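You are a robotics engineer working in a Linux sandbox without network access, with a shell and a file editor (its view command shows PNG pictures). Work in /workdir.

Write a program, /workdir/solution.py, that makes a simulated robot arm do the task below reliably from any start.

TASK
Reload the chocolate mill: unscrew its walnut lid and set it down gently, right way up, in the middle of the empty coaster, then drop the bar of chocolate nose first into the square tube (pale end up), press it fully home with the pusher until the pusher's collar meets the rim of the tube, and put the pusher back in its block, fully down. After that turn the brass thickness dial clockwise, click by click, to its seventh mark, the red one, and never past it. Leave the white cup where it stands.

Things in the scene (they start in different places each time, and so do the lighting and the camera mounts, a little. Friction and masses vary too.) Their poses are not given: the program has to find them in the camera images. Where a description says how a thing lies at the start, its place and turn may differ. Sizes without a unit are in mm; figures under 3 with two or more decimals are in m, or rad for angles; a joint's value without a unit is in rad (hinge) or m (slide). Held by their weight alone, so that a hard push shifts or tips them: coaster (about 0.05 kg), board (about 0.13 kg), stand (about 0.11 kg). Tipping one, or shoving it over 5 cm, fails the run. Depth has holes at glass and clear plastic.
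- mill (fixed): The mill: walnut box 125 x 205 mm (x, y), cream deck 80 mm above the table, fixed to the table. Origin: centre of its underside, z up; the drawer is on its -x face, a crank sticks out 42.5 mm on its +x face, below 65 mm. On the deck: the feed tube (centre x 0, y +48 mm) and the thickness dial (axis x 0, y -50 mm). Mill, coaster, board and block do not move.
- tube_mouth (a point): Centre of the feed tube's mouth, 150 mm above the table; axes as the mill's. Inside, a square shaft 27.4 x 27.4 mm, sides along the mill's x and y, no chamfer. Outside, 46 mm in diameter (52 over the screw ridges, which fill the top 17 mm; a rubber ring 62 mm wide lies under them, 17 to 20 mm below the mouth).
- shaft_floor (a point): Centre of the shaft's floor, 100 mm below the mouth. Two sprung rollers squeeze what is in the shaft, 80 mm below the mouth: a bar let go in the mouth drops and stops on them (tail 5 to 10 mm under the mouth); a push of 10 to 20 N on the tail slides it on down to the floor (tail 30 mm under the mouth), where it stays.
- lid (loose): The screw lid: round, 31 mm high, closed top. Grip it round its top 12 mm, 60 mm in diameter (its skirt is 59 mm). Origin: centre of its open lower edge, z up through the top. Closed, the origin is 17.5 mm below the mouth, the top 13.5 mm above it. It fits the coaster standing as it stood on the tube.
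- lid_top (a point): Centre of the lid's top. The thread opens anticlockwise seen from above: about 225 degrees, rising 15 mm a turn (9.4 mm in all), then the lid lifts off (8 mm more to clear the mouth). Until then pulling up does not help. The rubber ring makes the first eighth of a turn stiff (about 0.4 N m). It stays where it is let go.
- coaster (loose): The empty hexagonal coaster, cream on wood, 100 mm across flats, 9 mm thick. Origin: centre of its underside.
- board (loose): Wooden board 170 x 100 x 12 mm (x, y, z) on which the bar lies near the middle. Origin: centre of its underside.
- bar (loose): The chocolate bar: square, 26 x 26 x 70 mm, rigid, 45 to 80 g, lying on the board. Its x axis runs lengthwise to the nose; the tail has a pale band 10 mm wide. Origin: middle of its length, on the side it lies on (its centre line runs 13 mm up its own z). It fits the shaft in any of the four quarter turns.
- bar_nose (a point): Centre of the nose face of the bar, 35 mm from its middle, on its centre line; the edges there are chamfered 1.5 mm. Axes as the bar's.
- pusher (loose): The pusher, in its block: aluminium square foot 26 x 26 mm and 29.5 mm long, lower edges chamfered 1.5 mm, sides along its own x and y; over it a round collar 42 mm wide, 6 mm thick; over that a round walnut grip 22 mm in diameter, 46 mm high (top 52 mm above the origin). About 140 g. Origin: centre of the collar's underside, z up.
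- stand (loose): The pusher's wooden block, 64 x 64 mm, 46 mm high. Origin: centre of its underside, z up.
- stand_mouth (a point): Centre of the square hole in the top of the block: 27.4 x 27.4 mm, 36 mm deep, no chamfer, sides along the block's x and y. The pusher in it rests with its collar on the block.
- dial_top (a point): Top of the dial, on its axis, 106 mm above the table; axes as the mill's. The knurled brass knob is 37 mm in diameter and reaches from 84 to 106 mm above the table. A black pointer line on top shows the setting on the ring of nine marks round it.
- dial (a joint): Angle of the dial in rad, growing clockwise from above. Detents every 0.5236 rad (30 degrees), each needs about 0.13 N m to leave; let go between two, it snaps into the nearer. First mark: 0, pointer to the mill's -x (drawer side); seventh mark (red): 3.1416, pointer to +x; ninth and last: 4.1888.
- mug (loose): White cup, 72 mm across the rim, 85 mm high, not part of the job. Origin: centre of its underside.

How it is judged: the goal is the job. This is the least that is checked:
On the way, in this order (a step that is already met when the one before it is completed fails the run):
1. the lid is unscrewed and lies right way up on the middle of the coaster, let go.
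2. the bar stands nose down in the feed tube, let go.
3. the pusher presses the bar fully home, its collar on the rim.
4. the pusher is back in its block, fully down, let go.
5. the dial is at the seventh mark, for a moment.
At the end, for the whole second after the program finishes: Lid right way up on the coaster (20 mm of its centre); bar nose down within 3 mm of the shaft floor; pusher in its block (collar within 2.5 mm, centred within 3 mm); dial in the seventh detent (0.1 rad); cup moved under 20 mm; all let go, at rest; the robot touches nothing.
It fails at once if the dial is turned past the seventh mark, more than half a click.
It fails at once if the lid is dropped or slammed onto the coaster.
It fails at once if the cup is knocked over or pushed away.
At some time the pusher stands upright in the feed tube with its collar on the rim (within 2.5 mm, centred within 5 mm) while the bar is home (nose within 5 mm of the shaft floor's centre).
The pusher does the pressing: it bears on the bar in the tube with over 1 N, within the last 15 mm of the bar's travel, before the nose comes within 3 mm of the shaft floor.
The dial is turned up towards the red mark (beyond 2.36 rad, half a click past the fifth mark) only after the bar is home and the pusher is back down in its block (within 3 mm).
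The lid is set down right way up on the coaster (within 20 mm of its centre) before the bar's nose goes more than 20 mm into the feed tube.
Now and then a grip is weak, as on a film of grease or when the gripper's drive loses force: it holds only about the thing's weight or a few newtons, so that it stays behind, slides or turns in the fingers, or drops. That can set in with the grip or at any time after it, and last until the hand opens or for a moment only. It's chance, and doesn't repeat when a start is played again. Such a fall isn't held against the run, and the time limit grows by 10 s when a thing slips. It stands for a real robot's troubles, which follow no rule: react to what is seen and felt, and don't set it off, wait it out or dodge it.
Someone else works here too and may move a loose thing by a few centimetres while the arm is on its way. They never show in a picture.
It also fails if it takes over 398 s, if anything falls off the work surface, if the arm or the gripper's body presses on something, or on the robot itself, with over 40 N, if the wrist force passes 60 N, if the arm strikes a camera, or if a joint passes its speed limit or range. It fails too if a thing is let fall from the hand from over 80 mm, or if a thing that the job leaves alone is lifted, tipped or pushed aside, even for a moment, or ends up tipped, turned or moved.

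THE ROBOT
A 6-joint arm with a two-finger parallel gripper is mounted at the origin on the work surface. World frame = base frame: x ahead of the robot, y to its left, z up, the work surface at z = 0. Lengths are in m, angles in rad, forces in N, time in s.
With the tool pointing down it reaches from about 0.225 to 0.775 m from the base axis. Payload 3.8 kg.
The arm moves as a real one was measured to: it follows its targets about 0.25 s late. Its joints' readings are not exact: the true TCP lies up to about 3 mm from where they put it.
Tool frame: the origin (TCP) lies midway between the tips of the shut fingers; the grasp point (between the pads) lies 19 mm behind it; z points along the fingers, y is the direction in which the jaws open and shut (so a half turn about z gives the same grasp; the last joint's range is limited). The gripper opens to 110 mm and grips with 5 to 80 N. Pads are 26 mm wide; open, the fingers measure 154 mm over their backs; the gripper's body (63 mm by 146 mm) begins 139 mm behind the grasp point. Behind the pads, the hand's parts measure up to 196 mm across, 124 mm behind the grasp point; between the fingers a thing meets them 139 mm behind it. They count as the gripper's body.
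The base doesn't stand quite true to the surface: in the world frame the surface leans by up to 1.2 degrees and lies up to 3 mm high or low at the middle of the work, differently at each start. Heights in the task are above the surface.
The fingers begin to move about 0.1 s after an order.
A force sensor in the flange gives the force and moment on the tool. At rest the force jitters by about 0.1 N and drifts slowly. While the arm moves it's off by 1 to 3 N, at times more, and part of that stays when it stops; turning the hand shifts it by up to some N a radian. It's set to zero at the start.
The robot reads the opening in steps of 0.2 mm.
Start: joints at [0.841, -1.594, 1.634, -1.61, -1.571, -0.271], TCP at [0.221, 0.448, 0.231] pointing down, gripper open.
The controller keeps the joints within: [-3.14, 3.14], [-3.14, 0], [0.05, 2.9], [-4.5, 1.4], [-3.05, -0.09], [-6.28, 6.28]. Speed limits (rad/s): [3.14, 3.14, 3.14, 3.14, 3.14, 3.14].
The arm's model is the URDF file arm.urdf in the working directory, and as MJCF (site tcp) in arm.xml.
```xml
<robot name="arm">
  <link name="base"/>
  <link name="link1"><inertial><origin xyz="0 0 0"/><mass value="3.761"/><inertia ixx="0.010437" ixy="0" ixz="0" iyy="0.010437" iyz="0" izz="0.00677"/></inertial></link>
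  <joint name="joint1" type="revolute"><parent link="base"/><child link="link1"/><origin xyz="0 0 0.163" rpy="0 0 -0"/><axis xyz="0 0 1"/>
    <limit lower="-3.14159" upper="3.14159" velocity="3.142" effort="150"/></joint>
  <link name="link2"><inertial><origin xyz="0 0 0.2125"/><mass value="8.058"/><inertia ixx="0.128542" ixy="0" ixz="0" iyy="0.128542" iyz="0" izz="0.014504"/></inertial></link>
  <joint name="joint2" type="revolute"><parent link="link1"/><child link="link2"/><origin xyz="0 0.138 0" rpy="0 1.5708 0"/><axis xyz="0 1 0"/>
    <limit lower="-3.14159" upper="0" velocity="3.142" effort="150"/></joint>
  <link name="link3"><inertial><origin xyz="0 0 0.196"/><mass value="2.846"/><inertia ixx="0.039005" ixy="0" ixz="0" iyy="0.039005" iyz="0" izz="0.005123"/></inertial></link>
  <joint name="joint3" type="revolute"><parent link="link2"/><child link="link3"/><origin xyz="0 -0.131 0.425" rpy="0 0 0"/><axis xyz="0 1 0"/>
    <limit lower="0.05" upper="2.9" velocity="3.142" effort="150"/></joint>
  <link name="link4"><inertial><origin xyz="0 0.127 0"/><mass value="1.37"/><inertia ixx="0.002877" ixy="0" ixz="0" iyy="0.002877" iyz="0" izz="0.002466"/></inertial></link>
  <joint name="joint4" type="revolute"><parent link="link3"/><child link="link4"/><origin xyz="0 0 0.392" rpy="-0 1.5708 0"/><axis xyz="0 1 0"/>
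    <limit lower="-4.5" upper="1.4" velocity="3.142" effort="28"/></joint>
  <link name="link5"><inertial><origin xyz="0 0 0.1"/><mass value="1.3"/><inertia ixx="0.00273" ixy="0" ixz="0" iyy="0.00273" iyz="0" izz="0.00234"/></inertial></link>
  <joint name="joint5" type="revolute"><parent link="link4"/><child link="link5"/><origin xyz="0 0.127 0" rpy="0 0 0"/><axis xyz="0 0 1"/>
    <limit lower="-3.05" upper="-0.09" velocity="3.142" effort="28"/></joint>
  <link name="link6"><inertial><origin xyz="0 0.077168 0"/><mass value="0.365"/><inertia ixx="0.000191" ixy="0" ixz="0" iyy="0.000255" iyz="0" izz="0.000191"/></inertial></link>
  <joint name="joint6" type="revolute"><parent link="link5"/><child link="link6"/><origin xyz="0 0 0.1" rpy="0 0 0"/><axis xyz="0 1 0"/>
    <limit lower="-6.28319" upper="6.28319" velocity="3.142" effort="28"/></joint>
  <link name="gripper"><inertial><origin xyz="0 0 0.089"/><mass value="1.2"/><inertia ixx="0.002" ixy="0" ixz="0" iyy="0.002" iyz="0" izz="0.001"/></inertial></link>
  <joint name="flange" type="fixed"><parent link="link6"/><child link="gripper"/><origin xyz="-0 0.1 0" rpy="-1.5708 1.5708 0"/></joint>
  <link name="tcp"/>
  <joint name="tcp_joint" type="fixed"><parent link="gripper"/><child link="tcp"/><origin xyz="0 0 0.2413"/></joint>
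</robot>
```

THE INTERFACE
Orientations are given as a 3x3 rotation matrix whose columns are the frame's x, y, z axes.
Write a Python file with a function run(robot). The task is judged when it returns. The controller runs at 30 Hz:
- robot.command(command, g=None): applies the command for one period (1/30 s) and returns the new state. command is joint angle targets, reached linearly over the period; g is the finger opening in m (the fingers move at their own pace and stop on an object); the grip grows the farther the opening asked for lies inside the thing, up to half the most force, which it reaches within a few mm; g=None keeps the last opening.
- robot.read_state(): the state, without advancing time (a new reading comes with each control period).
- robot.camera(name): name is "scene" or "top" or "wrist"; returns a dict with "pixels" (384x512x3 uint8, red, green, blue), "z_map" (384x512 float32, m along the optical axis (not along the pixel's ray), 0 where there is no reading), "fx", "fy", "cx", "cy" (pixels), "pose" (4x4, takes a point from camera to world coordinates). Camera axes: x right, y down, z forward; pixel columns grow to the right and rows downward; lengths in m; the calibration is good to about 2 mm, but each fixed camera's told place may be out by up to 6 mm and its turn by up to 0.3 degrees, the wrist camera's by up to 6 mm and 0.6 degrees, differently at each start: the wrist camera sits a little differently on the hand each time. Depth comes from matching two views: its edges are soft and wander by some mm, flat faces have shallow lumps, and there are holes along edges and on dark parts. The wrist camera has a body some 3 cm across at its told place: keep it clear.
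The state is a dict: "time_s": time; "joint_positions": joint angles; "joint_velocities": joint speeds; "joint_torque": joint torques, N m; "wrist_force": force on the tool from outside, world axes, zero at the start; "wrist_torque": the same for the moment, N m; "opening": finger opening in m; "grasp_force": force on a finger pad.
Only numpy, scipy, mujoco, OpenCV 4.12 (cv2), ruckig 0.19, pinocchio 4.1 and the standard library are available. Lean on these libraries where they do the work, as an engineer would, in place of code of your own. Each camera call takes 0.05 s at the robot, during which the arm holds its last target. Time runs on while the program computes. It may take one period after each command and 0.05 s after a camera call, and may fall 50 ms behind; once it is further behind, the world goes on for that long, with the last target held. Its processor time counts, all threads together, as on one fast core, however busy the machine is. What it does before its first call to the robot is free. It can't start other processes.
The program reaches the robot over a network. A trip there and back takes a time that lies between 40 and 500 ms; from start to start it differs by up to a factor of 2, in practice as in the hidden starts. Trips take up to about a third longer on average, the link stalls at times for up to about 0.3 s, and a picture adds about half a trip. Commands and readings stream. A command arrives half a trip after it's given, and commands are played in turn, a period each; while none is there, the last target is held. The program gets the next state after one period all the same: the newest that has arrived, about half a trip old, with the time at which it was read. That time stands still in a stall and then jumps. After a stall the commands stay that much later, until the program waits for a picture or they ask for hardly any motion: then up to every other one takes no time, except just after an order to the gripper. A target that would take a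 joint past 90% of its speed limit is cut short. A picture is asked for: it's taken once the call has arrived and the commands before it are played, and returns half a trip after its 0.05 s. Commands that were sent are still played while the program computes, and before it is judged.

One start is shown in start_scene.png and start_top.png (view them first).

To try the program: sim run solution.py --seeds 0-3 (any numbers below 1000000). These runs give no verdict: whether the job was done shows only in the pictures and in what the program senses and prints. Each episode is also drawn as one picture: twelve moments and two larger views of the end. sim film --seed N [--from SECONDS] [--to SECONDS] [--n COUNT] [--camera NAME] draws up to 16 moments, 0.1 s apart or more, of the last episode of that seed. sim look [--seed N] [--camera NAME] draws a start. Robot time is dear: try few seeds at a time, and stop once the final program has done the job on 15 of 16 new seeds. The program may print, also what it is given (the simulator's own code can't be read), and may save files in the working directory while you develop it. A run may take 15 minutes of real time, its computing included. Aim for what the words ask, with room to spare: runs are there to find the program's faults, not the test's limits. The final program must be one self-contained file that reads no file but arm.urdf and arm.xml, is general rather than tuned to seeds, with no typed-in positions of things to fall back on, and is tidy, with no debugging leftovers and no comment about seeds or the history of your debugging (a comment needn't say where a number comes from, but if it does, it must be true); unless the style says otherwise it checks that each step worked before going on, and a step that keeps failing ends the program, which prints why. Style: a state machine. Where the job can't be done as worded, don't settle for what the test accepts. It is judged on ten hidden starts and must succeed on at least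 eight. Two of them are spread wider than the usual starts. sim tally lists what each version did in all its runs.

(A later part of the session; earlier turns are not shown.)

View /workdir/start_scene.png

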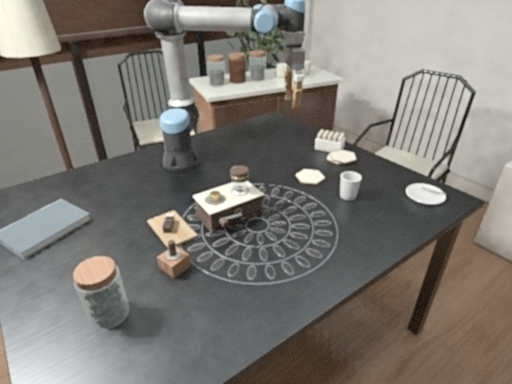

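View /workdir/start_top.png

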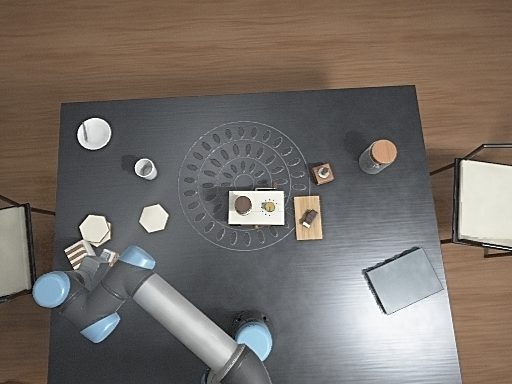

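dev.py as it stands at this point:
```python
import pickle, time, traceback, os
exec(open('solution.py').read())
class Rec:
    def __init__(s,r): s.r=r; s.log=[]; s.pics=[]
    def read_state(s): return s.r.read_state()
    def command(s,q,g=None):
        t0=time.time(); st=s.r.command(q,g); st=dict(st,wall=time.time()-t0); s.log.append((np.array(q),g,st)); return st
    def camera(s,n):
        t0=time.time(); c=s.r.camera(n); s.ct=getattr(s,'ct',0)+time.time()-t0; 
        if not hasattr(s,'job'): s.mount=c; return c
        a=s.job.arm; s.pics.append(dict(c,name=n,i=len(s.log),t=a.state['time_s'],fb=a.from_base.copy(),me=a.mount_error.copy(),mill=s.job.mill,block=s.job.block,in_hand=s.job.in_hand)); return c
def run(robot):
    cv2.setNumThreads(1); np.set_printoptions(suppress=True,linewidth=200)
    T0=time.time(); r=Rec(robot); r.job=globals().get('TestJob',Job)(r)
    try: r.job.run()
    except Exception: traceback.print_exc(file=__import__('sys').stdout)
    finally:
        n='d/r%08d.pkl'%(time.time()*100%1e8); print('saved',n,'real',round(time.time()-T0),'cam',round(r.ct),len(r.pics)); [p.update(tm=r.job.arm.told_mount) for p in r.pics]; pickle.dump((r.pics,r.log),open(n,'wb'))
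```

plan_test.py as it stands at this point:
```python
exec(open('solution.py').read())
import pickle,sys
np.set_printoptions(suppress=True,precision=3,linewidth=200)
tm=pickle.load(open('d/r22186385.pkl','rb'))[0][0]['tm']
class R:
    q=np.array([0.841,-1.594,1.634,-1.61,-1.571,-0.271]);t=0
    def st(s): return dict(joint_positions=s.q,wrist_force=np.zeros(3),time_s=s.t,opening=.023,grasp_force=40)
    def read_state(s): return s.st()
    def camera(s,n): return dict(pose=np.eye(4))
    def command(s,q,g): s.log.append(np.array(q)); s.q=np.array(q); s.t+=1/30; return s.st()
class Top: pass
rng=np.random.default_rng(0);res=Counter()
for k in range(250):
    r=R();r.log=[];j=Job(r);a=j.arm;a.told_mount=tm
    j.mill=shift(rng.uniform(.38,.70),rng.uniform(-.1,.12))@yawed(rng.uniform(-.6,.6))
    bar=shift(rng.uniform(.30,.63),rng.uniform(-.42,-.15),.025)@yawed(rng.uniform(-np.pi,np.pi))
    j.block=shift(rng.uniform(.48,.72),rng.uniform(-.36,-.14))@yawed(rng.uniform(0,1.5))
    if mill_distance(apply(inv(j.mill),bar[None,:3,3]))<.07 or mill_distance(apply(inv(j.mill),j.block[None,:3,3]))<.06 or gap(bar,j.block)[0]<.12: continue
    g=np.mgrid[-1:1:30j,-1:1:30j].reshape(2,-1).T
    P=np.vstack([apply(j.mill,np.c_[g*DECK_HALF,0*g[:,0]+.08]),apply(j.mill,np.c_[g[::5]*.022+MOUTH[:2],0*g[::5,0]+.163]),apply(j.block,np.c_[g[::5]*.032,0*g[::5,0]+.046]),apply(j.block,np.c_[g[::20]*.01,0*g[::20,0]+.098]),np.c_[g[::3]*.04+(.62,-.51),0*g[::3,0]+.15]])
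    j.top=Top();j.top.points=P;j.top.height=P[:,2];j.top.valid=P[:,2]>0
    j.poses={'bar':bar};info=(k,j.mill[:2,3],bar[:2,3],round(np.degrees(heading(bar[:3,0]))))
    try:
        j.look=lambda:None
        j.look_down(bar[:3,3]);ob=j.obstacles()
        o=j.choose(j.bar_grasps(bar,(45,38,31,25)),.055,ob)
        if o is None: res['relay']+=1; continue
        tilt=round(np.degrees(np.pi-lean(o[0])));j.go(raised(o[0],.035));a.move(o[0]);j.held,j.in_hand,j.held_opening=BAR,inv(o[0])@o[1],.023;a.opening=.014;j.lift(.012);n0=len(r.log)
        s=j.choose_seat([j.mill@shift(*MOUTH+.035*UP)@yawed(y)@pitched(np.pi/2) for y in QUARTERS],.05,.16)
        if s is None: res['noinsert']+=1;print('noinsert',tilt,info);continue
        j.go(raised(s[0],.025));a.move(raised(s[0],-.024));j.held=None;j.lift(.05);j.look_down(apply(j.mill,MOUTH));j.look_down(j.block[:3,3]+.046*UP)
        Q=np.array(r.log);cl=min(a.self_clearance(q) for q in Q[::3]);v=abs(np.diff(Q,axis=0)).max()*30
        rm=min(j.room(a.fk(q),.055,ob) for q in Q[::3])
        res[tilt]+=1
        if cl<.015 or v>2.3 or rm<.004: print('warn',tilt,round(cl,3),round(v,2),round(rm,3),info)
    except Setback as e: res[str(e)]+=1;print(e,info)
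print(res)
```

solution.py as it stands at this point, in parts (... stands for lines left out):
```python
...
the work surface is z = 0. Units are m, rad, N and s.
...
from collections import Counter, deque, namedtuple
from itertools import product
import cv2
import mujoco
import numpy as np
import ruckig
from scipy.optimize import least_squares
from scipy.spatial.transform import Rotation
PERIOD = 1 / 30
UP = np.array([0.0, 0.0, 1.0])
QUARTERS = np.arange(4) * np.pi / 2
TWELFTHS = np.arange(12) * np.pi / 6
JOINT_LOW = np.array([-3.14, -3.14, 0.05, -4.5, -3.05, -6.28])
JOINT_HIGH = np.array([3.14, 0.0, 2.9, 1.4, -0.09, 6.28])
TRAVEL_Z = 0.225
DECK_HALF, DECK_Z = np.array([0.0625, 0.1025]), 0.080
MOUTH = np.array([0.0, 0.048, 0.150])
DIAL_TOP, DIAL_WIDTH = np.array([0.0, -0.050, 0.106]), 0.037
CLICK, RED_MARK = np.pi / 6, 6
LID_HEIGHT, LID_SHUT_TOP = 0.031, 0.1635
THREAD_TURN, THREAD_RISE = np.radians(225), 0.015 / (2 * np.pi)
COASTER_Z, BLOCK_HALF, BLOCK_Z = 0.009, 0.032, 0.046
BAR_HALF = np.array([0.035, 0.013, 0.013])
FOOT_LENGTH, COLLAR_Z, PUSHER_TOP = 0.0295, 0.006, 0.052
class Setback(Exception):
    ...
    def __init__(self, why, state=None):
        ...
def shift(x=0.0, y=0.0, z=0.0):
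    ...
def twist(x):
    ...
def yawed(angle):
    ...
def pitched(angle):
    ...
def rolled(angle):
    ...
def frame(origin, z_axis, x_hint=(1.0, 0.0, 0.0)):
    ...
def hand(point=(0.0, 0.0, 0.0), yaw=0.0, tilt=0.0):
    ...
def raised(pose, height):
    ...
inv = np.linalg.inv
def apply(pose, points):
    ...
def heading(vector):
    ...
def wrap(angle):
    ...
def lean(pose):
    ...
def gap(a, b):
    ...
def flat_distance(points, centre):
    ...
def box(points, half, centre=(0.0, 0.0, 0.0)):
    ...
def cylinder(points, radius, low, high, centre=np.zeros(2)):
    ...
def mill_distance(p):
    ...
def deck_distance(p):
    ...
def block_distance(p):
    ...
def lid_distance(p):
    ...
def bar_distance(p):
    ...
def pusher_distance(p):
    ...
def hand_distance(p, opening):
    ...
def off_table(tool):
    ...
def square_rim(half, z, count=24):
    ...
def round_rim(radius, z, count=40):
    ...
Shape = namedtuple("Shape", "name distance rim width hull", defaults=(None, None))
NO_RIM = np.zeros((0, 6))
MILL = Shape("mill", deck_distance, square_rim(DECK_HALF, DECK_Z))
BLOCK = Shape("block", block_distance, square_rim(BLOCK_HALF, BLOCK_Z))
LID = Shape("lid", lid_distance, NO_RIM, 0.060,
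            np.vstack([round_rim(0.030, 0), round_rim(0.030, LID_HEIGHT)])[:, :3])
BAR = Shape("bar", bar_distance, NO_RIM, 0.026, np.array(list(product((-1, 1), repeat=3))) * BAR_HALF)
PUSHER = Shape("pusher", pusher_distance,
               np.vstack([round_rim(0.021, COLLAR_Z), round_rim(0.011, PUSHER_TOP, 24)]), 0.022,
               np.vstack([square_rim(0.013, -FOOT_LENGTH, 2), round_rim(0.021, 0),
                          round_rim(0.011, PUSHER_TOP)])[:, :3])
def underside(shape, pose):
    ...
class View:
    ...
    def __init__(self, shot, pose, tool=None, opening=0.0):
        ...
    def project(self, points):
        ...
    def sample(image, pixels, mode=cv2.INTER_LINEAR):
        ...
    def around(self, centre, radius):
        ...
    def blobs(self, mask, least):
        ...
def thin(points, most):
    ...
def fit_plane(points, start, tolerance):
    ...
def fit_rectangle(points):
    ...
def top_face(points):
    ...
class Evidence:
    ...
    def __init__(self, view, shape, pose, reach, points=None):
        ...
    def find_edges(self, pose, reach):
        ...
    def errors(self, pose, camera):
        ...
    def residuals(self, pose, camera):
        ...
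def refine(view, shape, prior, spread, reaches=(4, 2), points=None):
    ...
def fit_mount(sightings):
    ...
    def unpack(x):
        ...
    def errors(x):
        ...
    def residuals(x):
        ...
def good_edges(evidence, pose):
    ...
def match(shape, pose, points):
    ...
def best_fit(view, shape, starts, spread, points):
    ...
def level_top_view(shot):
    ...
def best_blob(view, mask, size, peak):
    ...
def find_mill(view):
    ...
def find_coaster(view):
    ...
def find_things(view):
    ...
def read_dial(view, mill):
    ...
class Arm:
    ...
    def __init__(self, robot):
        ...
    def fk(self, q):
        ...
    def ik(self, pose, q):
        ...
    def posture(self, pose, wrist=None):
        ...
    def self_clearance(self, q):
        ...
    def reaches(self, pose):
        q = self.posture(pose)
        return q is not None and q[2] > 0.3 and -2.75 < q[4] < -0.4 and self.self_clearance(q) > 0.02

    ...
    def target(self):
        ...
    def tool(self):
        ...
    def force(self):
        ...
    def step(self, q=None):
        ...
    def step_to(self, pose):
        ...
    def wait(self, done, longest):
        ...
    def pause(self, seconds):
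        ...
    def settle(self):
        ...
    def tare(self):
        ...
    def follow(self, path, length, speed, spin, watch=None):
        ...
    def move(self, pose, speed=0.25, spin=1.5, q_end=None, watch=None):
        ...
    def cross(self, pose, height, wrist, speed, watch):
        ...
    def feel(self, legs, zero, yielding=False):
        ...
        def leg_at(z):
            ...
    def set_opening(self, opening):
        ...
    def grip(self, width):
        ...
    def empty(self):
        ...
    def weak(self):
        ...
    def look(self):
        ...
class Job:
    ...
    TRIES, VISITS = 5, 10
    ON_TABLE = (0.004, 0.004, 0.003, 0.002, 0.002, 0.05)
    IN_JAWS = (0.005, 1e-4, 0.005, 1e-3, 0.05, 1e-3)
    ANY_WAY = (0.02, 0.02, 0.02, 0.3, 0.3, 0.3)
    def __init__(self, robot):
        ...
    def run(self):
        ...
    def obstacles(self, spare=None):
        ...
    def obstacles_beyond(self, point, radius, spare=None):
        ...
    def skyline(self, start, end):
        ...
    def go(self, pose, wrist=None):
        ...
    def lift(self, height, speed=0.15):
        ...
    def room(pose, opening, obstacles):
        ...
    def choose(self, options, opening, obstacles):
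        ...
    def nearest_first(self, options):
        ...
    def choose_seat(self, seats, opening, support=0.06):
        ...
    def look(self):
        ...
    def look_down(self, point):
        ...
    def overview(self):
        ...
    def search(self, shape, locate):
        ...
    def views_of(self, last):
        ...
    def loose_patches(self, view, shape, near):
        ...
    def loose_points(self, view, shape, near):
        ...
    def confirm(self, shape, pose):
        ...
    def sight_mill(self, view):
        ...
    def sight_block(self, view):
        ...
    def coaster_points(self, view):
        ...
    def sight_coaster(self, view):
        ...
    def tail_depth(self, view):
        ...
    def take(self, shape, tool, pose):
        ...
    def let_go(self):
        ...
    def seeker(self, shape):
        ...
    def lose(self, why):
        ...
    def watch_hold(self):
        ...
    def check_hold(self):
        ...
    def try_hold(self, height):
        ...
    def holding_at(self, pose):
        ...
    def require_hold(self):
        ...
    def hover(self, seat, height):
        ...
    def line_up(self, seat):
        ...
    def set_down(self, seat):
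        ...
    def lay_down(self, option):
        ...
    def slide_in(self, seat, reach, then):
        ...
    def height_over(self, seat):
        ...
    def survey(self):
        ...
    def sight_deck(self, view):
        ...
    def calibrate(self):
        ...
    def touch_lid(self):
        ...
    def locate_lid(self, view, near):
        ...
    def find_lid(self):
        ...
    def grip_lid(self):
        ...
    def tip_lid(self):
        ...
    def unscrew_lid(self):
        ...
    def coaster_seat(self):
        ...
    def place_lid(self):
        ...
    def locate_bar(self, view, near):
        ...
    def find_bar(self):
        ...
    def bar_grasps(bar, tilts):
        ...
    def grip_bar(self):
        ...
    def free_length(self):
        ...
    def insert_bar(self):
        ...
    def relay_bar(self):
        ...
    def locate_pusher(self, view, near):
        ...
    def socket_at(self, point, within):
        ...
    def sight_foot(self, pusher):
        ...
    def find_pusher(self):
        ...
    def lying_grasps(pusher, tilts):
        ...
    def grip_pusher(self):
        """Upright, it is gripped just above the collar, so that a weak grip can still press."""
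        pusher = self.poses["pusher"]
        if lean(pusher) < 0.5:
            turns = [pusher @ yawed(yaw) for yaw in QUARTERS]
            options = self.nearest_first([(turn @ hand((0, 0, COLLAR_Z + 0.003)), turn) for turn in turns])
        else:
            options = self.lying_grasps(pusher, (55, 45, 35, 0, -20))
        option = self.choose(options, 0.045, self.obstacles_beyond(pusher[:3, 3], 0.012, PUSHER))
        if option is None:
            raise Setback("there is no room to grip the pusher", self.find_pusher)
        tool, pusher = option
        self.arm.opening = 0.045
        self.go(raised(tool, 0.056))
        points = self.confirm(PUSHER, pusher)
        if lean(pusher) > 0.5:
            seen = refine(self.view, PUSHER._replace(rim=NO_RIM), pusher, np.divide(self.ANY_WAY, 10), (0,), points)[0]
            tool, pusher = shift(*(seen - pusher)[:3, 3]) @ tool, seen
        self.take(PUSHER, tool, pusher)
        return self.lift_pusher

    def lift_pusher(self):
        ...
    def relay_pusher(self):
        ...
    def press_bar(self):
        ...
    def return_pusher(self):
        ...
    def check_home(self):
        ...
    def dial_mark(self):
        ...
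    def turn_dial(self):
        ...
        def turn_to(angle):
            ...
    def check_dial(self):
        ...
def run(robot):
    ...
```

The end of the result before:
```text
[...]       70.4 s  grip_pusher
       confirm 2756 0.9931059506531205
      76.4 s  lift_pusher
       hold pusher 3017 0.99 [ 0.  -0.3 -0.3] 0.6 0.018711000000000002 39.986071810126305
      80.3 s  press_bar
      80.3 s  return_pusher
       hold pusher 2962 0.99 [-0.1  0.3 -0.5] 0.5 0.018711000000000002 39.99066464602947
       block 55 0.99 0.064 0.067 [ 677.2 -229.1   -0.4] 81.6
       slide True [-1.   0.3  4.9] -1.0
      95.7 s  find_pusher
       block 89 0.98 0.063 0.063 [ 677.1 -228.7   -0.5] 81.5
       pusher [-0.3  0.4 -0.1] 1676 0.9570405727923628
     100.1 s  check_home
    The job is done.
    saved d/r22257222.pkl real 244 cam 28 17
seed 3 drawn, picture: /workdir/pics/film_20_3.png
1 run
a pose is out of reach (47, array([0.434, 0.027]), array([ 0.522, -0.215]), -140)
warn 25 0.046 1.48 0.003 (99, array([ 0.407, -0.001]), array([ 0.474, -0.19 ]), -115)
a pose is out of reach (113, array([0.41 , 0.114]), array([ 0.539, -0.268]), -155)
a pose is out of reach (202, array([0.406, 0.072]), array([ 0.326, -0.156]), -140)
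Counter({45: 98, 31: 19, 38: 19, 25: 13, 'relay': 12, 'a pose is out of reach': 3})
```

```bash
cd /workdir; wc -l solution.py; grep -o "def [a-z_]*" solution.py | sort | uniq -d; sed -n '/^class Job/,$p' solution.py | head -420
```

```bash
cd /workdir; sed -e 's/^    g=np.mgrid/    if k not in (47,113,202): continue\n    g=np.mgrid/' -e 's/print(e,info)/print(e,info,tilt,a.q,a.target[:3,3],[f.name+":"+str(f.lineno) for f in __import__("traceback").extract_tb(e.__traceback__)],j.held is None)/' plan_test.py > pt2.py; python pt2.py
```

```text
1523 solution.py
def __init__
def errors
def look
def residuals
def run
class Job:
    """The state machine. A state returns the next one, or raises Setback to go back."""

    TRIES, VISITS = 5, 10
    ON_TABLE = (0.004, 0.004, 0.003, 0.002, 0.002, 0.05)
    IN_JAWS = (0.005, 1e-4, 0.005, 1e-3, 0.05, 1e-3)
    ANY_WAY = (0.02, 0.02, 0.02, 0.3, 0.3, 0.3)

    def __init__(self, robot):
        self.arm = Arm(robot)
        self.first_top = self.top = self.view = None
        self.top_offset = np.eye(4)
        self.mill = self.coaster = self.block = self.bar_home = None
        self.poses = {}
        self.held = self.in_hand = self.held_opening = None
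        self.slip_felt = False
        self.pressed = False

    def run(self):
        state, visits, setbacks = self.survey, Counter(), Counter()
        while state is not None:
            name = state.__name__
            visits[name] += 1
            if visits[name] > self.VISITS:
                print(f"Giving up: back at {name} {self.VISITS} times without getting further.")
                return
            print(f"{self.arm.state['time_s']:6.1f} s  {name}")
            try:
                state = state()
            except Setback as setback:
                print(f"{self.arm.state['time_s']:6.1f} s  {name}: {setback}")
                setbacks[name] += 1
                if setbacks[name] >= self.TRIES:
                    print(f"Giving up: {name} failed {self.TRIES} times, last because {setback}.")
                    return
                state = setback.state or state
        print("The job is done.")

    # ------------------------------------------------------------ moving among things

    def obstacles(self, spare=None):
        """Points on and under what stands on the table.

        `spare` is the shape about to be gripped: it is left out, and what is
        close to it is taken from the last wrist picture instead of the top one.
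        """
        top, view = self.top, self.view
        points = top.points[top.valid & (top.height > 0.02) & (top.height < 0.19)]
        if spare:
            pose = self.poses[spare.name]
            close = view.valid & (view.height > 0.018) & (view.height < 0.17) & (view.depth > 0.235)
            close = cv2.erode(close.astype(np.uint8), np.ones((3, 3), np.uint8)) > 0
            points = np.vstack([points[flat_distance(points, pose[:3, 3]) > 0.09], thin(view.points[close], 4000)])
            points = points[spare.distance(apply(inv(pose), points)) > 0.008]
        return np.vstack([points[points[:, 2] > drop + 0.018] - drop * UP for drop in np.arange(0, 0.15, 0.025)])

    def obstacles_beyond(self, point, radius, spare=None):
        points = self.obstacles(spare)
        return points[flat_distance(points, point) > radius]

    def skyline(self, start, end):
        """Height at which the TCP passes over everything between two points."""
        top = self.top
        points = [thin(top.points[top.valid & (top.height > 0.07) & (top.height < 0.18)], 1500)]
        points += [apply(self.poses[shape.name], shape.hull) for shape in (LID, BAR, PUSHER)
                   if shape is not self.held and shape.name in self.poses]
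        points = np.vstack(points)
        aside = np.min([flat_distance(points, point) for point in np.linspace(start, end, 20)], axis=0)
        return max(0.11, np.max(points[:, 2] + 0.012 - 0.5 * np.maximum(aside - 0.1, 0)))

    def go(self, pose, wrist=None):
        """Take the hand, and what it holds, over everything in the way to a pose."""
        arm, start = self.arm, self.arm.target
        height = self.skyline(start[:3, 3], pose[:3, 3])
        watch = self.watch_hold if self.held else None
        if self.held:
            height += 0.008 + max(end[2, 3] - underside(self.held, end @ self.in_hand) for end in (start, pose))
        arm.cross(pose, height, wrist, 0.25 if self.held else 0.4, watch)
        if pose[2, 3] < height:
            if self.held and self.slip_felt:
                self.require_hold()
            arm.move(pose, 0.2, watch=watch)

    def lift(self, height, speed=0.15):
        self.arm.move(raised(self.arm.target, height), speed, watch=self.watch_hold if self.held else None)

    @staticmethod
    def room(pose, opening, obstacles):
        near = obstacles[flat_distance(obstacles, pose[:3, 3]) < 0.3]
        if len(near) < 4:
            return np.inf
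        return np.partition(hand_distance(apply(inv(pose), near), opening), 3)[3]

    def choose(self, options, opening, obstacles):
        """The first (tool pose, ...) that is in reach and has ample room, else the roomiest."""
        best, most = None, 0.002
        for option in options:
            pose = option[0]
            if not off_table(pose):
                continue
            room = self.room(pose, opening, obstacles)
            lifted = raised(pose, max(TRAVEL_Z + 0.01 - pose[2, 3], 0.06))
            if room > most and self.arm.reaches(pose) and self.arm.reaches(lifted):
                best, most = option, room
                if room > 0.015:
                    break
        return best

    def nearest_first(self, options):
        now = self.arm.target
        return sorted(options, key=lambda option: gap(option[0], now)[1])

    def choose_seat(self, seats, opening, support=0.06):
        """(tool pose, seat) for one of the seats; what is within `support` of it is no obstacle."""
        options = self.nearest_first([(self.holding_at(seat), seat) for seat in seats])
        return self.choose(options, opening, self.obstacles_beyond(seats[0][:3, 3], support))

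    # ------------------------------------------------------------ looking

    def look(self):
        self.view = self.arm.look()
        return self.view

    def look_down(self, point):
        """A picture from straight above a point."""
        yaw = heading(point) + (np.pi if np.hypot(*point[:2]) < 0.36 else 0)
        pose = hand(point, yaw) @ shift(0.072)
        pose[2, 3] = max(point[2] + 0.05, self.skyline(pose[:3, 3], pose[:3, 3]))
        self.go(pose)
        return self.look()

    def overview(self):
        """Swing the arm out of the way and take the top picture; returns the table frame it shows."""
        arm = self.arm
        self.lift(max(TRAVEL_Z - arm.target[2, 3], 0))
        upright = np.r_[arm.q[0], arm.home[1:5], np.clip(arm.q[5], -2, 2)]
        aside = np.r_[arm.home[0] + 0.5, upright[1:]]
        arm.move(arm.fk(upright), 0.4, q_end=upright)
        arm.follow(np.array([upright, aside]), 0, 1, 1.2)
        arm.pause(0.3)
        shot = arm.robot.camera("top")
        table, view = level_top_view(shot)
        self.top = View(shot, self.top_offset @ view.pose)
        return table

    def search(self, shape, locate):
        """Look for a thing where it was last known, then wherever the top picture has changed."""
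        for view, place in self.views_of(self.poses[shape.name][:3, 3].copy()):
            found = locate(view, place)
            if found is not None:
                self.poses[shape.name] = found
                return found
        raise Setback(f"the {shape.name} is nowhere to be seen")

    def views_of(self, last):
        tool = self.arm.target
        close = np.linalg.norm(tool[:3, 3] - last) < 0.05
        if close:
            self.lift(0.065)
        self.arm.opening = 0.08
        if close and lean(tool) > 2.9:
            yield self.look(), last
        yield self.look_down(np.r_[last[:2], min(last[2], MOUTH[2])]), last
        self.overview()
        top, first = self.top, self.first_top
        risen = top.valid & first.valid & (top.height - first.height > 0.012) & (top.height < 0.18)
        spots = [np.median(top.points[blob], axis=0) for blob in top.blobs(risen, 25)]
        spots = [spot for spot in spots if 0.25 < np.hypot(*spot[:2]) < 0.82]
        for spot in sorted(spots, key=lambda spot: flat_distance(spot, last))[:3]:
            yield self.look_down(spot), spot

    def loose_patches(self, view, shape, near):
        """Masks of the patches round a point that are no fixture and no other thing of the job."""
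        mask = view.around(near, 0.2) & (view.height > 0.017)
        points = view.points[mask]
        others = [(mill_distance, self.mill), (block_distance, self.block)]
        others += [(other.distance, self.poses[other.name]) for other in (LID, PUSHER) if other is not shape]
        mask[mask] = np.min([distance(apply(inv(pose), points)) for distance, pose in others], axis=0) > 0.004
        return sorted(view.blobs(mask, 200), key=lambda blob: flat_distance(view.points[blob].mean(0), near))[:3]

    def loose_points(self, view, shape, near):
        """The points of those patches, without their blurred borders."""
        cores = (cv2.erode(patch.astype(np.uint8), np.ones((3, 3), np.uint8)) > 0
                 for patch in self.loose_patches(view, shape, near))
        return [view.points[core] for core in cores if core.sum() > 150]

    def confirm(self, shape, pose):
        """A last look before gripping: the thing's points, if it still lies at `pose`."""
        for points in self.loose_points(self.look(), shape, pose[:3, 3]):
            print("   confirm", len(points), match(shape, pose, points))  # DEBUG
            if match(shape, pose, points) > 0.75:
                return points
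        raise Setback(f"the {shape.name} has been moved", self.seeker(shape))

    def sight_mill(self, view):
        """The mill as seen from where the arm is now, which cancels the arm's own error there."""
        pose, evidence = refine(view, MILL, self.mill, (0.002, 0.002, 0.002, 0.002, 0.002, 0.004), (6, 3, 2))
        print("   mill", good_edges(evidence, pose), np.round((inv(self.mill) @ pose @ shift(*MOUTH))[:3, 3] * 1000 - MOUTH * 1000, 1))  # DEBUG
        return pose if good_edges(evidence, pose) > 20 and gap(pose, self.mill)[0] < 0.006 else self.mill

    def sight_block(self, view):
        """Update the block's pose; returns whether the picture shows it well."""
        level = view.around(self.block[:3, 3], 0.11) & (np.abs(view.height - BLOCK_Z) < 0.003)
        level[level] = mill_distance(apply(inv(self.mill), view.points[level])) > 0.005
        blobs = view.blobs(level, 400)
        if not blobs:
            return False
        points = view.points[max(blobs, key=np.sum)]
        centre, length, width, angle = fit_rectangle(points)
        guess = shift(*centre) @ yawed(angle) if 0.060 < width <= length < 0.070 else self.block
        pose, evidence = refine(view, BLOCK, guess, self.ON_TABLE)
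        print("   block", good_edges(evidence, pose), round(match(BLOCK, pose, points), 2), round(width, 3), round(length, 3), np.round(pose[:3, 3] * 1000, 1), np.degrees(heading(pose[:3, 0])).round(1) % 90)  # DEBUG
        if good_edges(evidence, pose) < 18 or match(BLOCK, pose, points) < 0.92:
            return False
        self.block = min((pose @ yawed(yaw) for yaw in QUARTERS), key=lambda turn: gap(turn, self.block)[1])
        return True

    def coaster_points(self, view):
        """Points of the patches at the coaster's height near it, largest patch first."""
        mask = view.around(self.coaster[:3, 3], 0.13) & (np.abs(view.height - COASTER_Z) < 0.0035)
        return sorted((view.points[blob] for blob in view.blobs(mask, 1000)), key=len, reverse=True)

    def sight_coaster(self, view):
        """Update the coaster's place; returns whether the picture shows all of its outline."""
        for points in self.coaster_points(view):
            centre, radius = cv2.minEnclosingCircle((points[:, :2] * 1000).astype(np.float32))
            if abs(radius - 58) < 3 and fit_rectangle(points)[2] > 0.09:
                self.coaster = shift(centre[0] / 1000, centre[1] / 1000, np.median(points[:, 2]) - COASTER_Z)
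                return True
        return False

    def tail_depth(self, view):
        """How far under the mouth the top of what is in the shaft lies, and whether it is pale."""
        local = apply(inv(self.mill), view.points) - MOUTH
        inside = view.valid & (np.abs(local[..., :2]) < 0.008).all(2)
        if inside.sum() < 40:
            return np.inf, False
        deck = view.valid & (np.abs(local[..., 2] + MOUTH[2] - DECK_Z) < 0.003)
        print("   tail", -np.median(local[inside][:, 2]), np.median(view.rgb[inside], axis=0), np.median(view.grey[deck]))  # DEBUG
        return -np.median(local[inside][:, 2]), np.median(view.grey[inside]) > 0.5 * np.median(view.grey[deck])

    # ------------------------------------------------------------ holding

    def take(self, shape, tool, pose):
        """Lower the open hand to a grasp and close it."""
        arm = self.arm
        arm.move(tool, 0.07)
        arm.settle()
        if not arm.grip(shape.width):
            arm.set_opening(shape.width + 0.025)
            raise Setback(f"no firm grip on the {shape.name}", self.seeker(shape))
        self.held, self.in_hand = shape, inv(tool) @ pose
        self.held_opening, self.slip_felt = arm.state["opening"], False

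    def let_go(self):
        self.poses[self.held.name] = self.arm.target @ self.in_hand
        self.arm.set_opening(self.held.width + 0.02)
        self.held = None

    def seeker(self, shape):
        return {"lid": self.find_lid, "bar": self.find_bar, "pusher": self.find_pusher}[shape.name]

    def lose(self, why):
        shape = self.held
        self.let_go()
        raise Setback(f"the {shape.name} {why}", self.seeker(shape))

    def watch_hold(self):
        arm = self.arm
        if arm.empty:
            self.lose("slipped out of the hand")
        self.slip_felt |= arm.weak or abs(arm.state["opening"] - self.held_opening) > 0.0005

    def check_hold(self):
        """Look how the held thing lies in the fingers; returns how far it has slid and turned."""
        view = self.look()
        self.watch_hold()
        self.held_opening, self.slip_felt = self.arm.state["opening"], False
        shape, expected = self.held, view.tool @ self.in_hand
        points = view.points[view.around(view.tool[:3, 3], 0.09) & (view.height > 0.016)]
        local = apply(inv(view.tool), points)
        points = points[(np.abs(local[:, 1]) < shape.width / 2 - 0.003)
                        & (np.linalg.norm(local, axis=1) < 0.075)
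                        & (mill_distance(apply(inv(self.mill), points)) > 0.004)
                        & (block_distance(apply(inv(self.block), points)) > 0.004)]
        if len(points) < 60:
            return 0.0, 0.0
        spin = np.eye(4) if shape is BAR else yawed(heading(self.in_hand[1, :3]) - np.pi / 2)
        aligned = shape._replace(distance=lambda p: shape.distance(apply(spin, p)))
        pose, _ = refine(view, aligned, expected @ spin, self.IN_JAWS, points=points)
        if match(aligned, pose, points) < 0.9:
            starts = [view.tool @ pitched(np.radians(angle)) @ self.in_hand @ spin
                      for angle in (0, 25, -25, 50, -50, 80, -80)]
            starts = [pose] + [raised(start, drop) for start in starts for drop in (0, -0.015)]
            pose = best_fit(view, aligned, starts, np.multiply(self.IN_JAWS, (4, 1, 4, 1, 8, 1)), points)
            pose, _ = refine(view, aligned, pose, self.IN_JAWS, points=points)
        pose = pose @ inv(spin)
        self.in_hand = inv(view.tool) @ pose
        print("   hold", shape.name, len(points), round(match(shape, pose, points), 2), np.round((inv(expected) @ pose)[:3, 3] * 1000, 1), np.degrees(gap(pose, expected)[1]).round(1), self.arm.state["opening"], self.arm.state["grasp_force"])  # DEBUG
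        return gap(pose, expected)

    def try_hold(self, height):
        """Lift the thing a little; if it does not follow the hand, put it back and start over."""
        arm, shape = self.arm, self.held
        rest = underside(shape, arm.target @ self.in_hand)
        zero = arm.tare()
        if arm.weak:
            self.lose("is held weakly")
        if arm.feel([(height, 0.003 if height < 0.005 else 0.012, 10.0)], zero, True):
            self.lose("does not come free")
        slid, turned = self.check_hold()
        if slid > 0.003 or turned > 0.1 or arm.weak:
            hanging = underside(shape, arm.target @ self.in_hand) - rest
            if hanging > 0.002:
                arm.feel([(-hanging, 0.006, 3.0)], zero)
            self.lose("slips in the fingers")

    def holding_at(self, pose):
        """Tool pose that puts the held thing at `pose`."""
        return pose @ inv(self.in_hand)

    def require_hold(self):
        """Have the state plan again if the held thing has moved much in the fingers."""
        slid, turned = self.check_hold()
        if slid > 0.008 or turned > 0.2:
            raise Setback(f"the {self.held.name} has shifted in the fingers")

    def hover(self, seat, height):
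        """Carry the held thing to `height` above a seat and see how it is held."""
        self.go(raised(self.holding_at(seat), height))
        self.require_hold()

    def line_up(self, seat):
        """Bring the held thing straight above its seat; returns a force zero and its height over it."""
        arm = self.arm
        zero = arm.tare()
        height = max((arm.target @ self.in_hand)[2, 3] - seat[2, 3], 0.005)
        arm.move(raised(self.holding_at(seat), height), 0.03, watch=self.watch_hold)
        return zero, height

    def set_down(self, seat):
        """Lower the held thing by feel until it stands at `seat` just below it, and let go."""
        zero, height = self.line_up(seat)
        landed = self.arm.feel([(0.003 - height, 0.025, 6.0), (-0.005 - height, 0.002, 2.5)], zero)
        print("   landed", landed, ((self.arm.target @ self.in_hand)[2, 3] - seat[2, 3]) * 1000)  # DEBUG
        self.arm.pause(0.3)
        self.let_go()

    def lay_down(self, option):
        if not option:
            raise Setback(f"there is no room to put the {self.held.name} down with this grip")
        self.hover(option[1], 0.022)
        self.set_down(option[1])

    def slide_in(self, seat, reach, then):
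        """Ease the held thing's square end, which enters `reach` above its seat, into a hole.

        `then` are the further legs, as (height above the seat, speed, force limit).
        Returns the force zero and whether the thing was stopped on the way.
        """
        arm = self.arm
        zero, height = self.line_up(seat)
        legs = [(reach + 0.003, 0.025, 6.0), (reach - 0.004, 0.003, 6.0)] + then
        stopped = arm.feel([(end - height, speed, limit) for end, speed, limit in legs], zero, True)
        print("   slide", stopped, np.round(arm.force - zero, 1), round(self.height_over(seat) * 1000, 1))  # DEBUG
        self.watch_hold()
        if stopped and self.height_over(seat) > reach - 0.006:
            self.lift(0.015, 0.04)
            raise Setback(f"the {self.held.name} does not enter the hole")
        return zero, stopped

    def height_over(self, seat):
        return (self.arm.target @ self.in_hand)[2, 3] - seat[2, 3]

    # ------------------------------------------------------------ finding the way about

    def survey(self):
        self.arm.from_base = inv(self.overview())
        found = find_things(self.top)
        missing = [name for name, pose in found.items() if pose is None]
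        if missing:
            raise Setback("cannot find the " + " or the ".join(missing))
        self.first_top = self.top
        self.mill, self.coaster, self.block = found["mill"], found["coaster"], found["block"]
        self.poses = {"bar": raised(found["bar"], 0.025), "pusher": raised(self.block, BLOCK_Z)}
        print("   ", {k: np.round(v[:2, 3], 3).tolist() for k, v in found.items()})  # DEBUG
        return self.calibrate

    def sight_deck(self, view):
        """The mill's pose from one view, when the camera's mount may still be some mm out."""
        deck = view.blobs(view.around(self.mill[:3, 3], 0.16) & (np.abs(view.height - DECK_Z) < 0.013), 5000)
        if not deck:
            raise Setback("the deck is not in the wrist picture", self.survey)
        points = view.points[deck[0]]
        centre, _, _, angle = fit_rectangle(points)
        yaw = heading(self.mill[:3, 0]) + wrap(2 * (angle - heading(self.mill[:3, 1]))) / 2
        guess = shift(*centre[:2], np.median(points[:, 2]) - DECK_Z) @ yawed(yaw)
        return refine(view, MILL, guess, (0.01, 0.01, 0.01, 0.03, 0.03, 0.05), (6, 3, 2))

    def calibrate(self):
        """Fit the wrist camera's mount and the mill's pose together, from four views of the deck."""
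        arm, sightings = self.arm, []
        arm.opening = 0.11
        for x, y, yaw in ((0.05, 0.0, np.pi), (0.0, -0.03, np.pi / 2), (-0.05, -0.05, 0.0), (-0.05, 0.06, 0.0)):
            self.go(self.mill @ hand((x, y, TRAVEL_Z), yaw), wrist=-1.0)
            sightings.append(self.sight_deck(self.look()))
        mill, mount, scatter = fit_mount(sightings)
        print("   calib", np.round(mount[:3, 3] * 1000, 1), round(scatter, 2))  # DEBUG
        if not scatter < 1.5:
            raise Setback("the views of the deck disagree")
        lid = apply(inv(mill) @ self.view.pose @ mount @ inv(self.view.pose), self.view.points[self.view.valid])
        lid = lid[(flat_distance(lid, MOUTH) < 0.02) & (lid[:, 2] > MOUTH[2])]
        if len(lid) < 200:
            raise Setback("the lid is not on the tube", self.survey)

        table = frame(mill[:3, 2] * (mill[:3, 2] @ mill[:3, 3]), mill[:3, 2])
        arm.mount_error, arm.from_base = arm.mount_error @ mount, inv(table) @ arm.from_base
        mill = inv(table) @ mill
        correction = shift(*(mill - self.mill)[:2, 3])
        self.top_offset = correction @ self.top_offset
```

```text
a pose is out of reach (47, array([0.434, 0.027]), array([ 0.522, -0.215]), -140) 31 [-0.653 -2.672  2.775 -2.58  -0.989  2.735] [0.431 0.075 0.218] ['<module>:32', 'move:593'] False
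a pose is out of reach (113, array([0.41 , 0.114]), array([ 0.539, -0.268]), -155) 31 [-0.339 -2.641  2.782 -2.672 -1.115  2.842] [0.4   0.16  0.218] ['<module>:32', 'move:593'] False
a pose is out of reach (202, array([0.406, 0.072]), array([ 0.326, -0.156]), -140) 31 [-0.47  -2.766  2.783 -2.542 -1.101  2.831] [0.401 0.12  0.218] ['<module>:32', 'move:593'] False
Counter({'a pose is out of reach': 3})
```

```bash
cd /workdir; python - <<'E'
exec(open('ed.py').read())
rep('q[2] > 0.3 and','0.3 < q[2] < 2.72 and')
rep('''        if len(points) < 60:
            return 0.0, 0.0''','''        if len(points) < 60:
            if self.arm.weak:
                self.lose("is no longer in the hand")
            return 0.0, 0.0''')
rep('''        option = self.choose(options, 0.045, self.obstacles_beyond(pusher[:3, 3], 0.012, PUSHER))''','''        support = 0.05 if lean(pusher) < 0.5 else 0.0
        option = self.choose(options, 0.045, self.obstacles_beyond(pusher[:3, 3], support, PUSHER))''')
save()
E
python pt2.py; sim run dev.py --seeds 6-13 > o1.txt; grep -E "^seed|peaks|: the|: no|: there|: a |Giving|done|saved|Error|dial|mill |slide|touch T" o1.txt
```

```text
Counter({31: 3})
seed 6: ran (150.26 s, 0.33 s of it while the program computed)
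  peaks (forces smoothed over 0.04 s; joint_speed as a share of its limit): {'wrist_N': 25.25, 'joint_speed': 0.47}
       touch True -2.9 163.6
       mill 62 [-0.1 -0.1  0.5]
       slide False [-0.  -0.1 -0.2] -24.0
       mill 75 [ 0.4  0.  -0. ]
       slide False [-0.7 -0.1  2.9] 1.0
       slide True [-0.4  0.6  4.3] 0.2
     135.2 s  turn_dial
       dial 1.981200065771157
       dial before last 4.996311598901685
     148.6 s  check_dial
       dial 5.964735661134712
    The job is done.
    saved d/r22318917.pkl real 463 cam 63 25
seed 7: ran (158.51 s, 0.52 s of it while the program computed)
  peaks (forces smoothed over 0.04 s; joint_speed as a share of its limit): {'wrist_N': 16.22, 'joint_speed': 0.47}
       touch True -0.5 163.3
       mill 85 [-0.1  0.  -0.3]
       slide False [ 0.1  0.2 -0.4] -24.0
       mill 74 [ 0.2  0.2 -0. ]
       slide False [-0.1  0.4  2.3] 1.0
       slide True [-1.   0.4  4.5] -0.1
     140.6 s  turn_dial
       dial 0.044611915286728726
       dial before last 5.011841728769558
     156.8 s  check_dial
       dial 5.963120115276326
    The job is done.
    saved d/r22321681.pkl real 491 cam 67 25
seed 8: ran (166.34 s, 0.54 s of it while the program computed)
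  peaks (forces smoothed over 0.04 s; joint_speed as a share of its limit): {'wrist_N': 27.73, 'joint_speed': 0.47}; upsets: ['coaster was moved 16 mm at 45.4 s']
       touch True -0.1 163.4
      27.2 s  unscrew_lid: the lid is held weakly
       mill 37 [0.2 0.4 0.5]
       slide False [0.3 0.1 0. ] -24.0
       mill 75 [ 0.4  0.3 -0.2]
       slide False [-0.6  0.3  2.5] 1.0
       slide True [-0.9  0.4  4.7] -0.0
     148.1 s  turn_dial
       dial 0.00750384200865569
       dial before last 5.015222377362189
     164.5 s  check_dial
       dial 5.983845667355044
    The job is done.
    saved d/r22324835.pkl real 522 cam 86 26
seed 9: ran (151.02 s, 0.41 s of it while the program computed)
  peaks (forces smoothed over 0.04 s; joint_speed as a share of its limit): {'wrist_N': 25.02, 'joint_speed': 0.47}; upsets: ['coaster was moved 22 mm at 38.7 s']
       touch True -1.1 163.4
       mill 36 [ 0.  -0.1  0.3]
       slide False [-0.2 -0.  -0.2] -24.0
       mill 75 [0.1 0.1 0. ]
       slide False [ 0.5 -0.3  2.2] 1.0
       slide True [-0.8  0.4  5.3] -0.0
     135.4 s  turn_dial
       dial 2.016676369676218
       dial before last 5.008735897638638
     149.3 s  check_dial
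       dial 5.9613262239935105
    The job is done.
    saved d/r22322160.pkl real 495 cam 74 25
seed 10: ran (164.91 s, 0.32 s of it while the program computed)
  peaks (forces smoothed over 0.04 s; joint_speed as a share of its limit): {'wrist_N': 20.58, 'joint_speed': 0.47}
       touch True 4.7 163.5
      57.4 s  grip_bar: the bar is held weakly
      68.7 s  grip_bar: the bar is held weakly
       mill 85 [ 0.   0.2 -0.1]
       slide False [-0.1  0.6 -0.5] -24.0
       mill 76 [ 0.4  0.1 -0. ]
       slide False [-0.3 -0.2  1.1] 1.0
       slide True [-1.   0.2  5.3] -0.0
     147.9 s  turn_dial
       dial 0.026617642706794342
       dial before last 5.023641630690531
     163.3 s  check_dial
       dial 5.981218043595688
    The job is done.
    saved d/r22365908.pkl real 461 cam 63 29
seed 11: ran (166.47 s, 0.53 s of it while the program computed)
  peaks (forces smoothed over 0.04 s; joint_speed as a share of its limit): {'wrist_N': 24.15, 'joint_speed': 0.47}
       touch True 3.5 163.2
       mill 86 [ 0.1  0.1 -0.2]
       slide False [-0.4  0.2  0.1] -24.0
      96.8 s  lift_pusher: the pusher is held weakly
       mill 75 [ 0.3  0.2 -0.2]
       slide False [0.2 0.3 2.2] 1.0
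       slide True [-0.7  0.1  4.3] -0.1
     151.9 s  turn_dial
       dial 3.011413938507414
       dial before last 5.001758049511921
     164.7 s  check_dial
       dial 5.963484905201853
    The job is done.
    saved d/r22368949.pkl real 463 cam 83 27
seed 12: ran (164.14 s, 0.45 s of it while the program computed)
  peaks (forces smoothed over 0.04 s; joint_speed as a share of its limit): {'wrist_N': 25.6, 'joint_speed': 0.47}
       touch True -3.4 163.4
       mill 59 [0.  0.  1.1]
       slide False [-0.4  0.2  0.1] -24.0
       mill 67 [ 0.1  0.3 -0.2]
       slide False [-0.5  0.   2.6] 1.0
       slide True [-1.2  1.   4.8] -0.1
     145.8 s  turn_dial
       dial 0.023837469348863646
       dial before last 5.050588890720556
     162.3 s  check_dial
       dial 6.038676070048178
    The job is done.
    saved d/r22366521.pkl real 433 cam 74 25
seed 13: ran (160.36 s, 0.44 s of it while the program computed)
  peaks (forces smoothed over 0.04 s; joint_speed as a share of its limit): {'wrist_N': 14.6, 'joint_speed': 0.47}; upsets: ['coaster was moved 32 mm at 6.4 s']
       touch True -2.0 163.4
       mill 35 [0.3 0.2 0.4]
       slide False [-0.1  0.  -0.5] -24.0
       mill 75 [0.  0.2 0. ]
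       slide False [ 0.5 -0.1  1.8] 1.0
       slide True [-1.3  0.6  5.1] -0.3
     142.2 s  turn_dial
       dial 0.029548321760181726
       dial before last 5.04026064671226
     158.5 s  check_dial
       dial 6.0042729824501375
    The job is done.
    saved d/r22371491.pkl real 457 cam 72 25
seed 6 drawn, picture: /workdir/pics/film_28_6.png
seed 7 drawn, picture: /workdir/pics/film_28_7.png
seed 8 drawn, picture: /workdir/pics/film_28_8.png
seed 9 drawn, picture: /workdir/pics/film_28_9.png
seed 10 drawn, picture: /workdir/pics/film_28_10.png
seed 11 drawn, picture: /workdir/pics/film_28_11.png
seed 12 drawn, picture: /workdir/pics/film_28_12.png
seed 13 drawn, picture: /workdir/pics/film_28_13.png
```

```bash
cd /workdir; python -c "
import cv2,numpy as np
im=[cv2.resize(cv2.imread(f'pics/film_28_{i}.png')[675:],None,fx=.8,fy=.8,interpolation=cv2.INTER_AREA) for i in range(6,14)]
cv2.imwrite('m.png',np.vstack([np.hstack(im[i:i+2]) for i in range(0,8,2)]))"; grep -E "landed|  lid |tail|left|confirm|block |pusher \[|bar seen" o1.txt | awk '{$1=$1};1' | sort | cut -c1-90
```

View /workdir/m.png

```bash
cd /workdir; sed -n '1,/^class Arm/p' solution.py
```

```bash
cd /workdir; sed -n '/    def touch_lid/,$p' solution.py
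```

```text
bar seen [-0. 0. -0.2] 0.99994179818056
bar seen [-0.1 -0.5 -0.2] 0.999635943020977
bar seen [-0.2 -0. -0.4] 0.9999749096100448
bar seen [-0.4 0.4 -0.7] 0.9999500483465598
bar seen [-0.6 0.3 -0.2] 0.9999892175103252
bar seen [-0.8 -0.5 -0.5] 0.9999634324700845
bar seen [-1. -0.2 -0.3] 0.9999985920349161
bar seen [-1. -0.4 -0.3] 0.9999896806533819
bar seen [-1.1 0.4 -0.8] 0.9997578603738181
bar seen [-1.2 -0.8 -0.3] 0.999969434460789
block 29 0.99 0.04 0.063 [ 561.3 -315.1 -0.8] 17.599999999999994
block 29 0.99 0.044 0.063 [ 525.1 -178. -0.6] 77.69999999999999
block 30 0.99 0.042 0.063 [ 692.2 -183.5 -1.1] 76.1
block 31 0.99 0.041 0.062 [ 623.8 -337.1 -1.3] 68.9
block 31 0.99 0.042 0.063 [ 592.2 -187.8 -0.6] 9.4
block 32 0.99 0.041 0.063 [ 581.6 -326.2 -1.5] 83.0
block 32 0.99 0.042 0.062 [ 548.7 -279.4 -0.8] 79.30000000000001
block 32 1.0 0.042 0.062 [ 620.5 -306.9 -1.4] 81.5
block 57 0.97 0.063 0.063 [ 561.4 -315.1 -0.7] 17.599999999999994
block 63 0.98 0.064 0.065 [ 591.9 -187.8 -0.6] 9.3
block 68 0.97 0.062 0.063 [ 692.1 -183.4 -1. ] 75.5
block 68 0.97 0.063 0.063 [ 548.7 -279.4 -0.7] 79.69999999999999
block 69 0.97 0.062 0.063 [ 692.2 -183.5 -1.1] 75.6
block 70 0.98 0.063 0.065 [ 525.3 -177.9 -0.6] 77.9
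block 71 0.96 0.062 0.063 [ 620.6 -306.9 -1.4] 81.9
block 72 0.96 0.062 0.064 [ 623.9 -337.3 -1.3] 69.1
block 72 0.96 0.063 0.063 [ 581.7 -326.2 -1.4] 82.9
block 85 0.98 0.062 0.063 [ 561.1 -314.8 -0.5] 17.599999999999994
block 88 0.97 0.063 0.063 [ 692.1 -183.4 -1. ] 75.6
block 91 0.97 0.063 0.064 [ 548.5 -279.4 -0.7] 79.4
block 94 0.98 0.063 0.063 [ 592. -187.8 -0.5] 9.3
block 95 0.96 0.063 0.063 [ 620.4 -307. -1.3] 81.9
block 95 0.96 0.063 0.064 [ 581.5 -326.3 -1.3] 83.1
block 95 0.97 0.062 0.063 [ 525.3 -178. -0.5] 77.8
block 96 0.97 0.062 0.063 [ 623.7 -337.1 -1.2] 69.1
confirm 1566 0.9885057471264368
confirm 1606 0.9819427148194272
confirm 1611 0.9869646182495344
confirm 1616 0.9863861386138614
confirm 1645 0.9908814589665653
confirm 1650 0.9872727272727273
confirm 1655 0.980060422960725
confirm 1687 0.983995257854179
confirm 1711 0.9812974868497955
landed True -0.23658616844625563
landed True -0.2811519849358641
landed True -0.2862252843316704
landed True -0.34842049093316424
landed True -0.4538319973963218
landed True -0.5601416192813781
landed True 0.04749149970853517
landed True 0.15334178312027996
left -0.00015227204073586798 [-4. 0.3 12.6]
left -0.00015459841131684748 [-3.5 -0.1 9.1]
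left -0.0003228672644958186 [-6.4 1. 20.9]
left -0.00037851645707306925 [-5. 2.6 25.3]
left -0.0004685084464819689 [-7.7 -0.8 24.1]
left -0.0004741472603560781 [-1.2 -0.9 15.2]
left -0.0008548680742279102 [-1.6 -1.4 16.5]
left -8.398358620204105e-05 [-10.1 -1. 25.5]
lid [ 0.2 -1.3 8.9] 0.003332285946652588
lid [-0.3 -1.7 8.9] 0.0008149887202032804
lid [-0.8 -1.3 9. ] 0.0029533892489395286
lid [-0.8 -1.4 8.9] 0.0009756014892138316
lid [-1. -0.7 8.9] 0.0007364930910259932
lid [-1.4 -1.6 8.9] 0.001393823615974802
lid [-1.4 -2.2 8.9] 0.0030773377891274217
lid [-1.7 -1.2 8.9] 0.00298901894267572
pusher [ 0. -0. 0.2] 1447 0.9550794747753973
pusher [ 0. -0. 0.] 1672 0.9629186602870813
pusher [ 0.1 -0. -0. ] 1654 0.9558645707376058
pusher [ 0.1 -0.2 -0.2] 1347 0.9591685226429102
pusher [ 0.1 -0.5 -0.1] 1548 0.9838501291989664
pusher [ 0.2 -1. -0. ] 1529 0.9875735775016351
pusher [ 0.6 -0.1 -0.1] 1614 0.9876084262701363
pusher [-0. 0. -0.] 1690 0.9644970414201184
pusher [-0.1 -0.1 -0. ] 1607 0.9601742377100186
pusher [-0.4 0. -0.2] 1489 0.9852249832102082
pusher [-0.4 0.1 -0.2] 1587 0.9521109010712036
pusher [-0.5 -0.1 -0. ] 1652 0.9842615012106537
pusher [-0.7 -0.2 -0.2] 1542 0.9818417639429312
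pusher [-0.8 -0.2 -0.1] 1568 0.985969387755102
pusher [-0.8 0.1 0.1] 1459 0.9856065798492117
pusher [-0.9 0.2 -0. ] 1536 0.9798177083333334
pusher [0.1 0.1 0.1] 1470 0.95578231292517
tail 0.008826470967439604 [192.5 173.5 148.5] 228.0
tail 0.008888306944528773 [203.5 185. 157. ] 226.0
tail 0.0089021835008882 [209. 189. 162.] 220.0
tail 0.008926119472076444 [203.5 185. 158.5] 226.66667
tail 0.008954295747715418 [198. 182. 155.] 228.33333
tail 0.009002486046337521 [207. 189. 162.] 226.66667
tail 0.009020632986144306 [214. 196. 168.] 226.66667
tail 0.009115715489797643 [192. 175.5 150. ] 225.66667
tail 0.02931581148846582 [91. 83. 71.] 225.33333
tail 0.029337089083722734 [102. 92. 78.] 227.66667
tail 0.02934637706487586 [95. 87. 75.] 228.33333
tail 0.02936080468301769 [99. 91. 81.] 220.0
tail 0.029457681280385978 [97. 88. 75.] 226.0
tail 0.02947296326171056 [110. 102. 89.] 226.66667
tail 0.029495296941715127 [101. 93. 80.] 226.0
tail 0.029608005735134224 [91. 83. 72.] 226.66667
```

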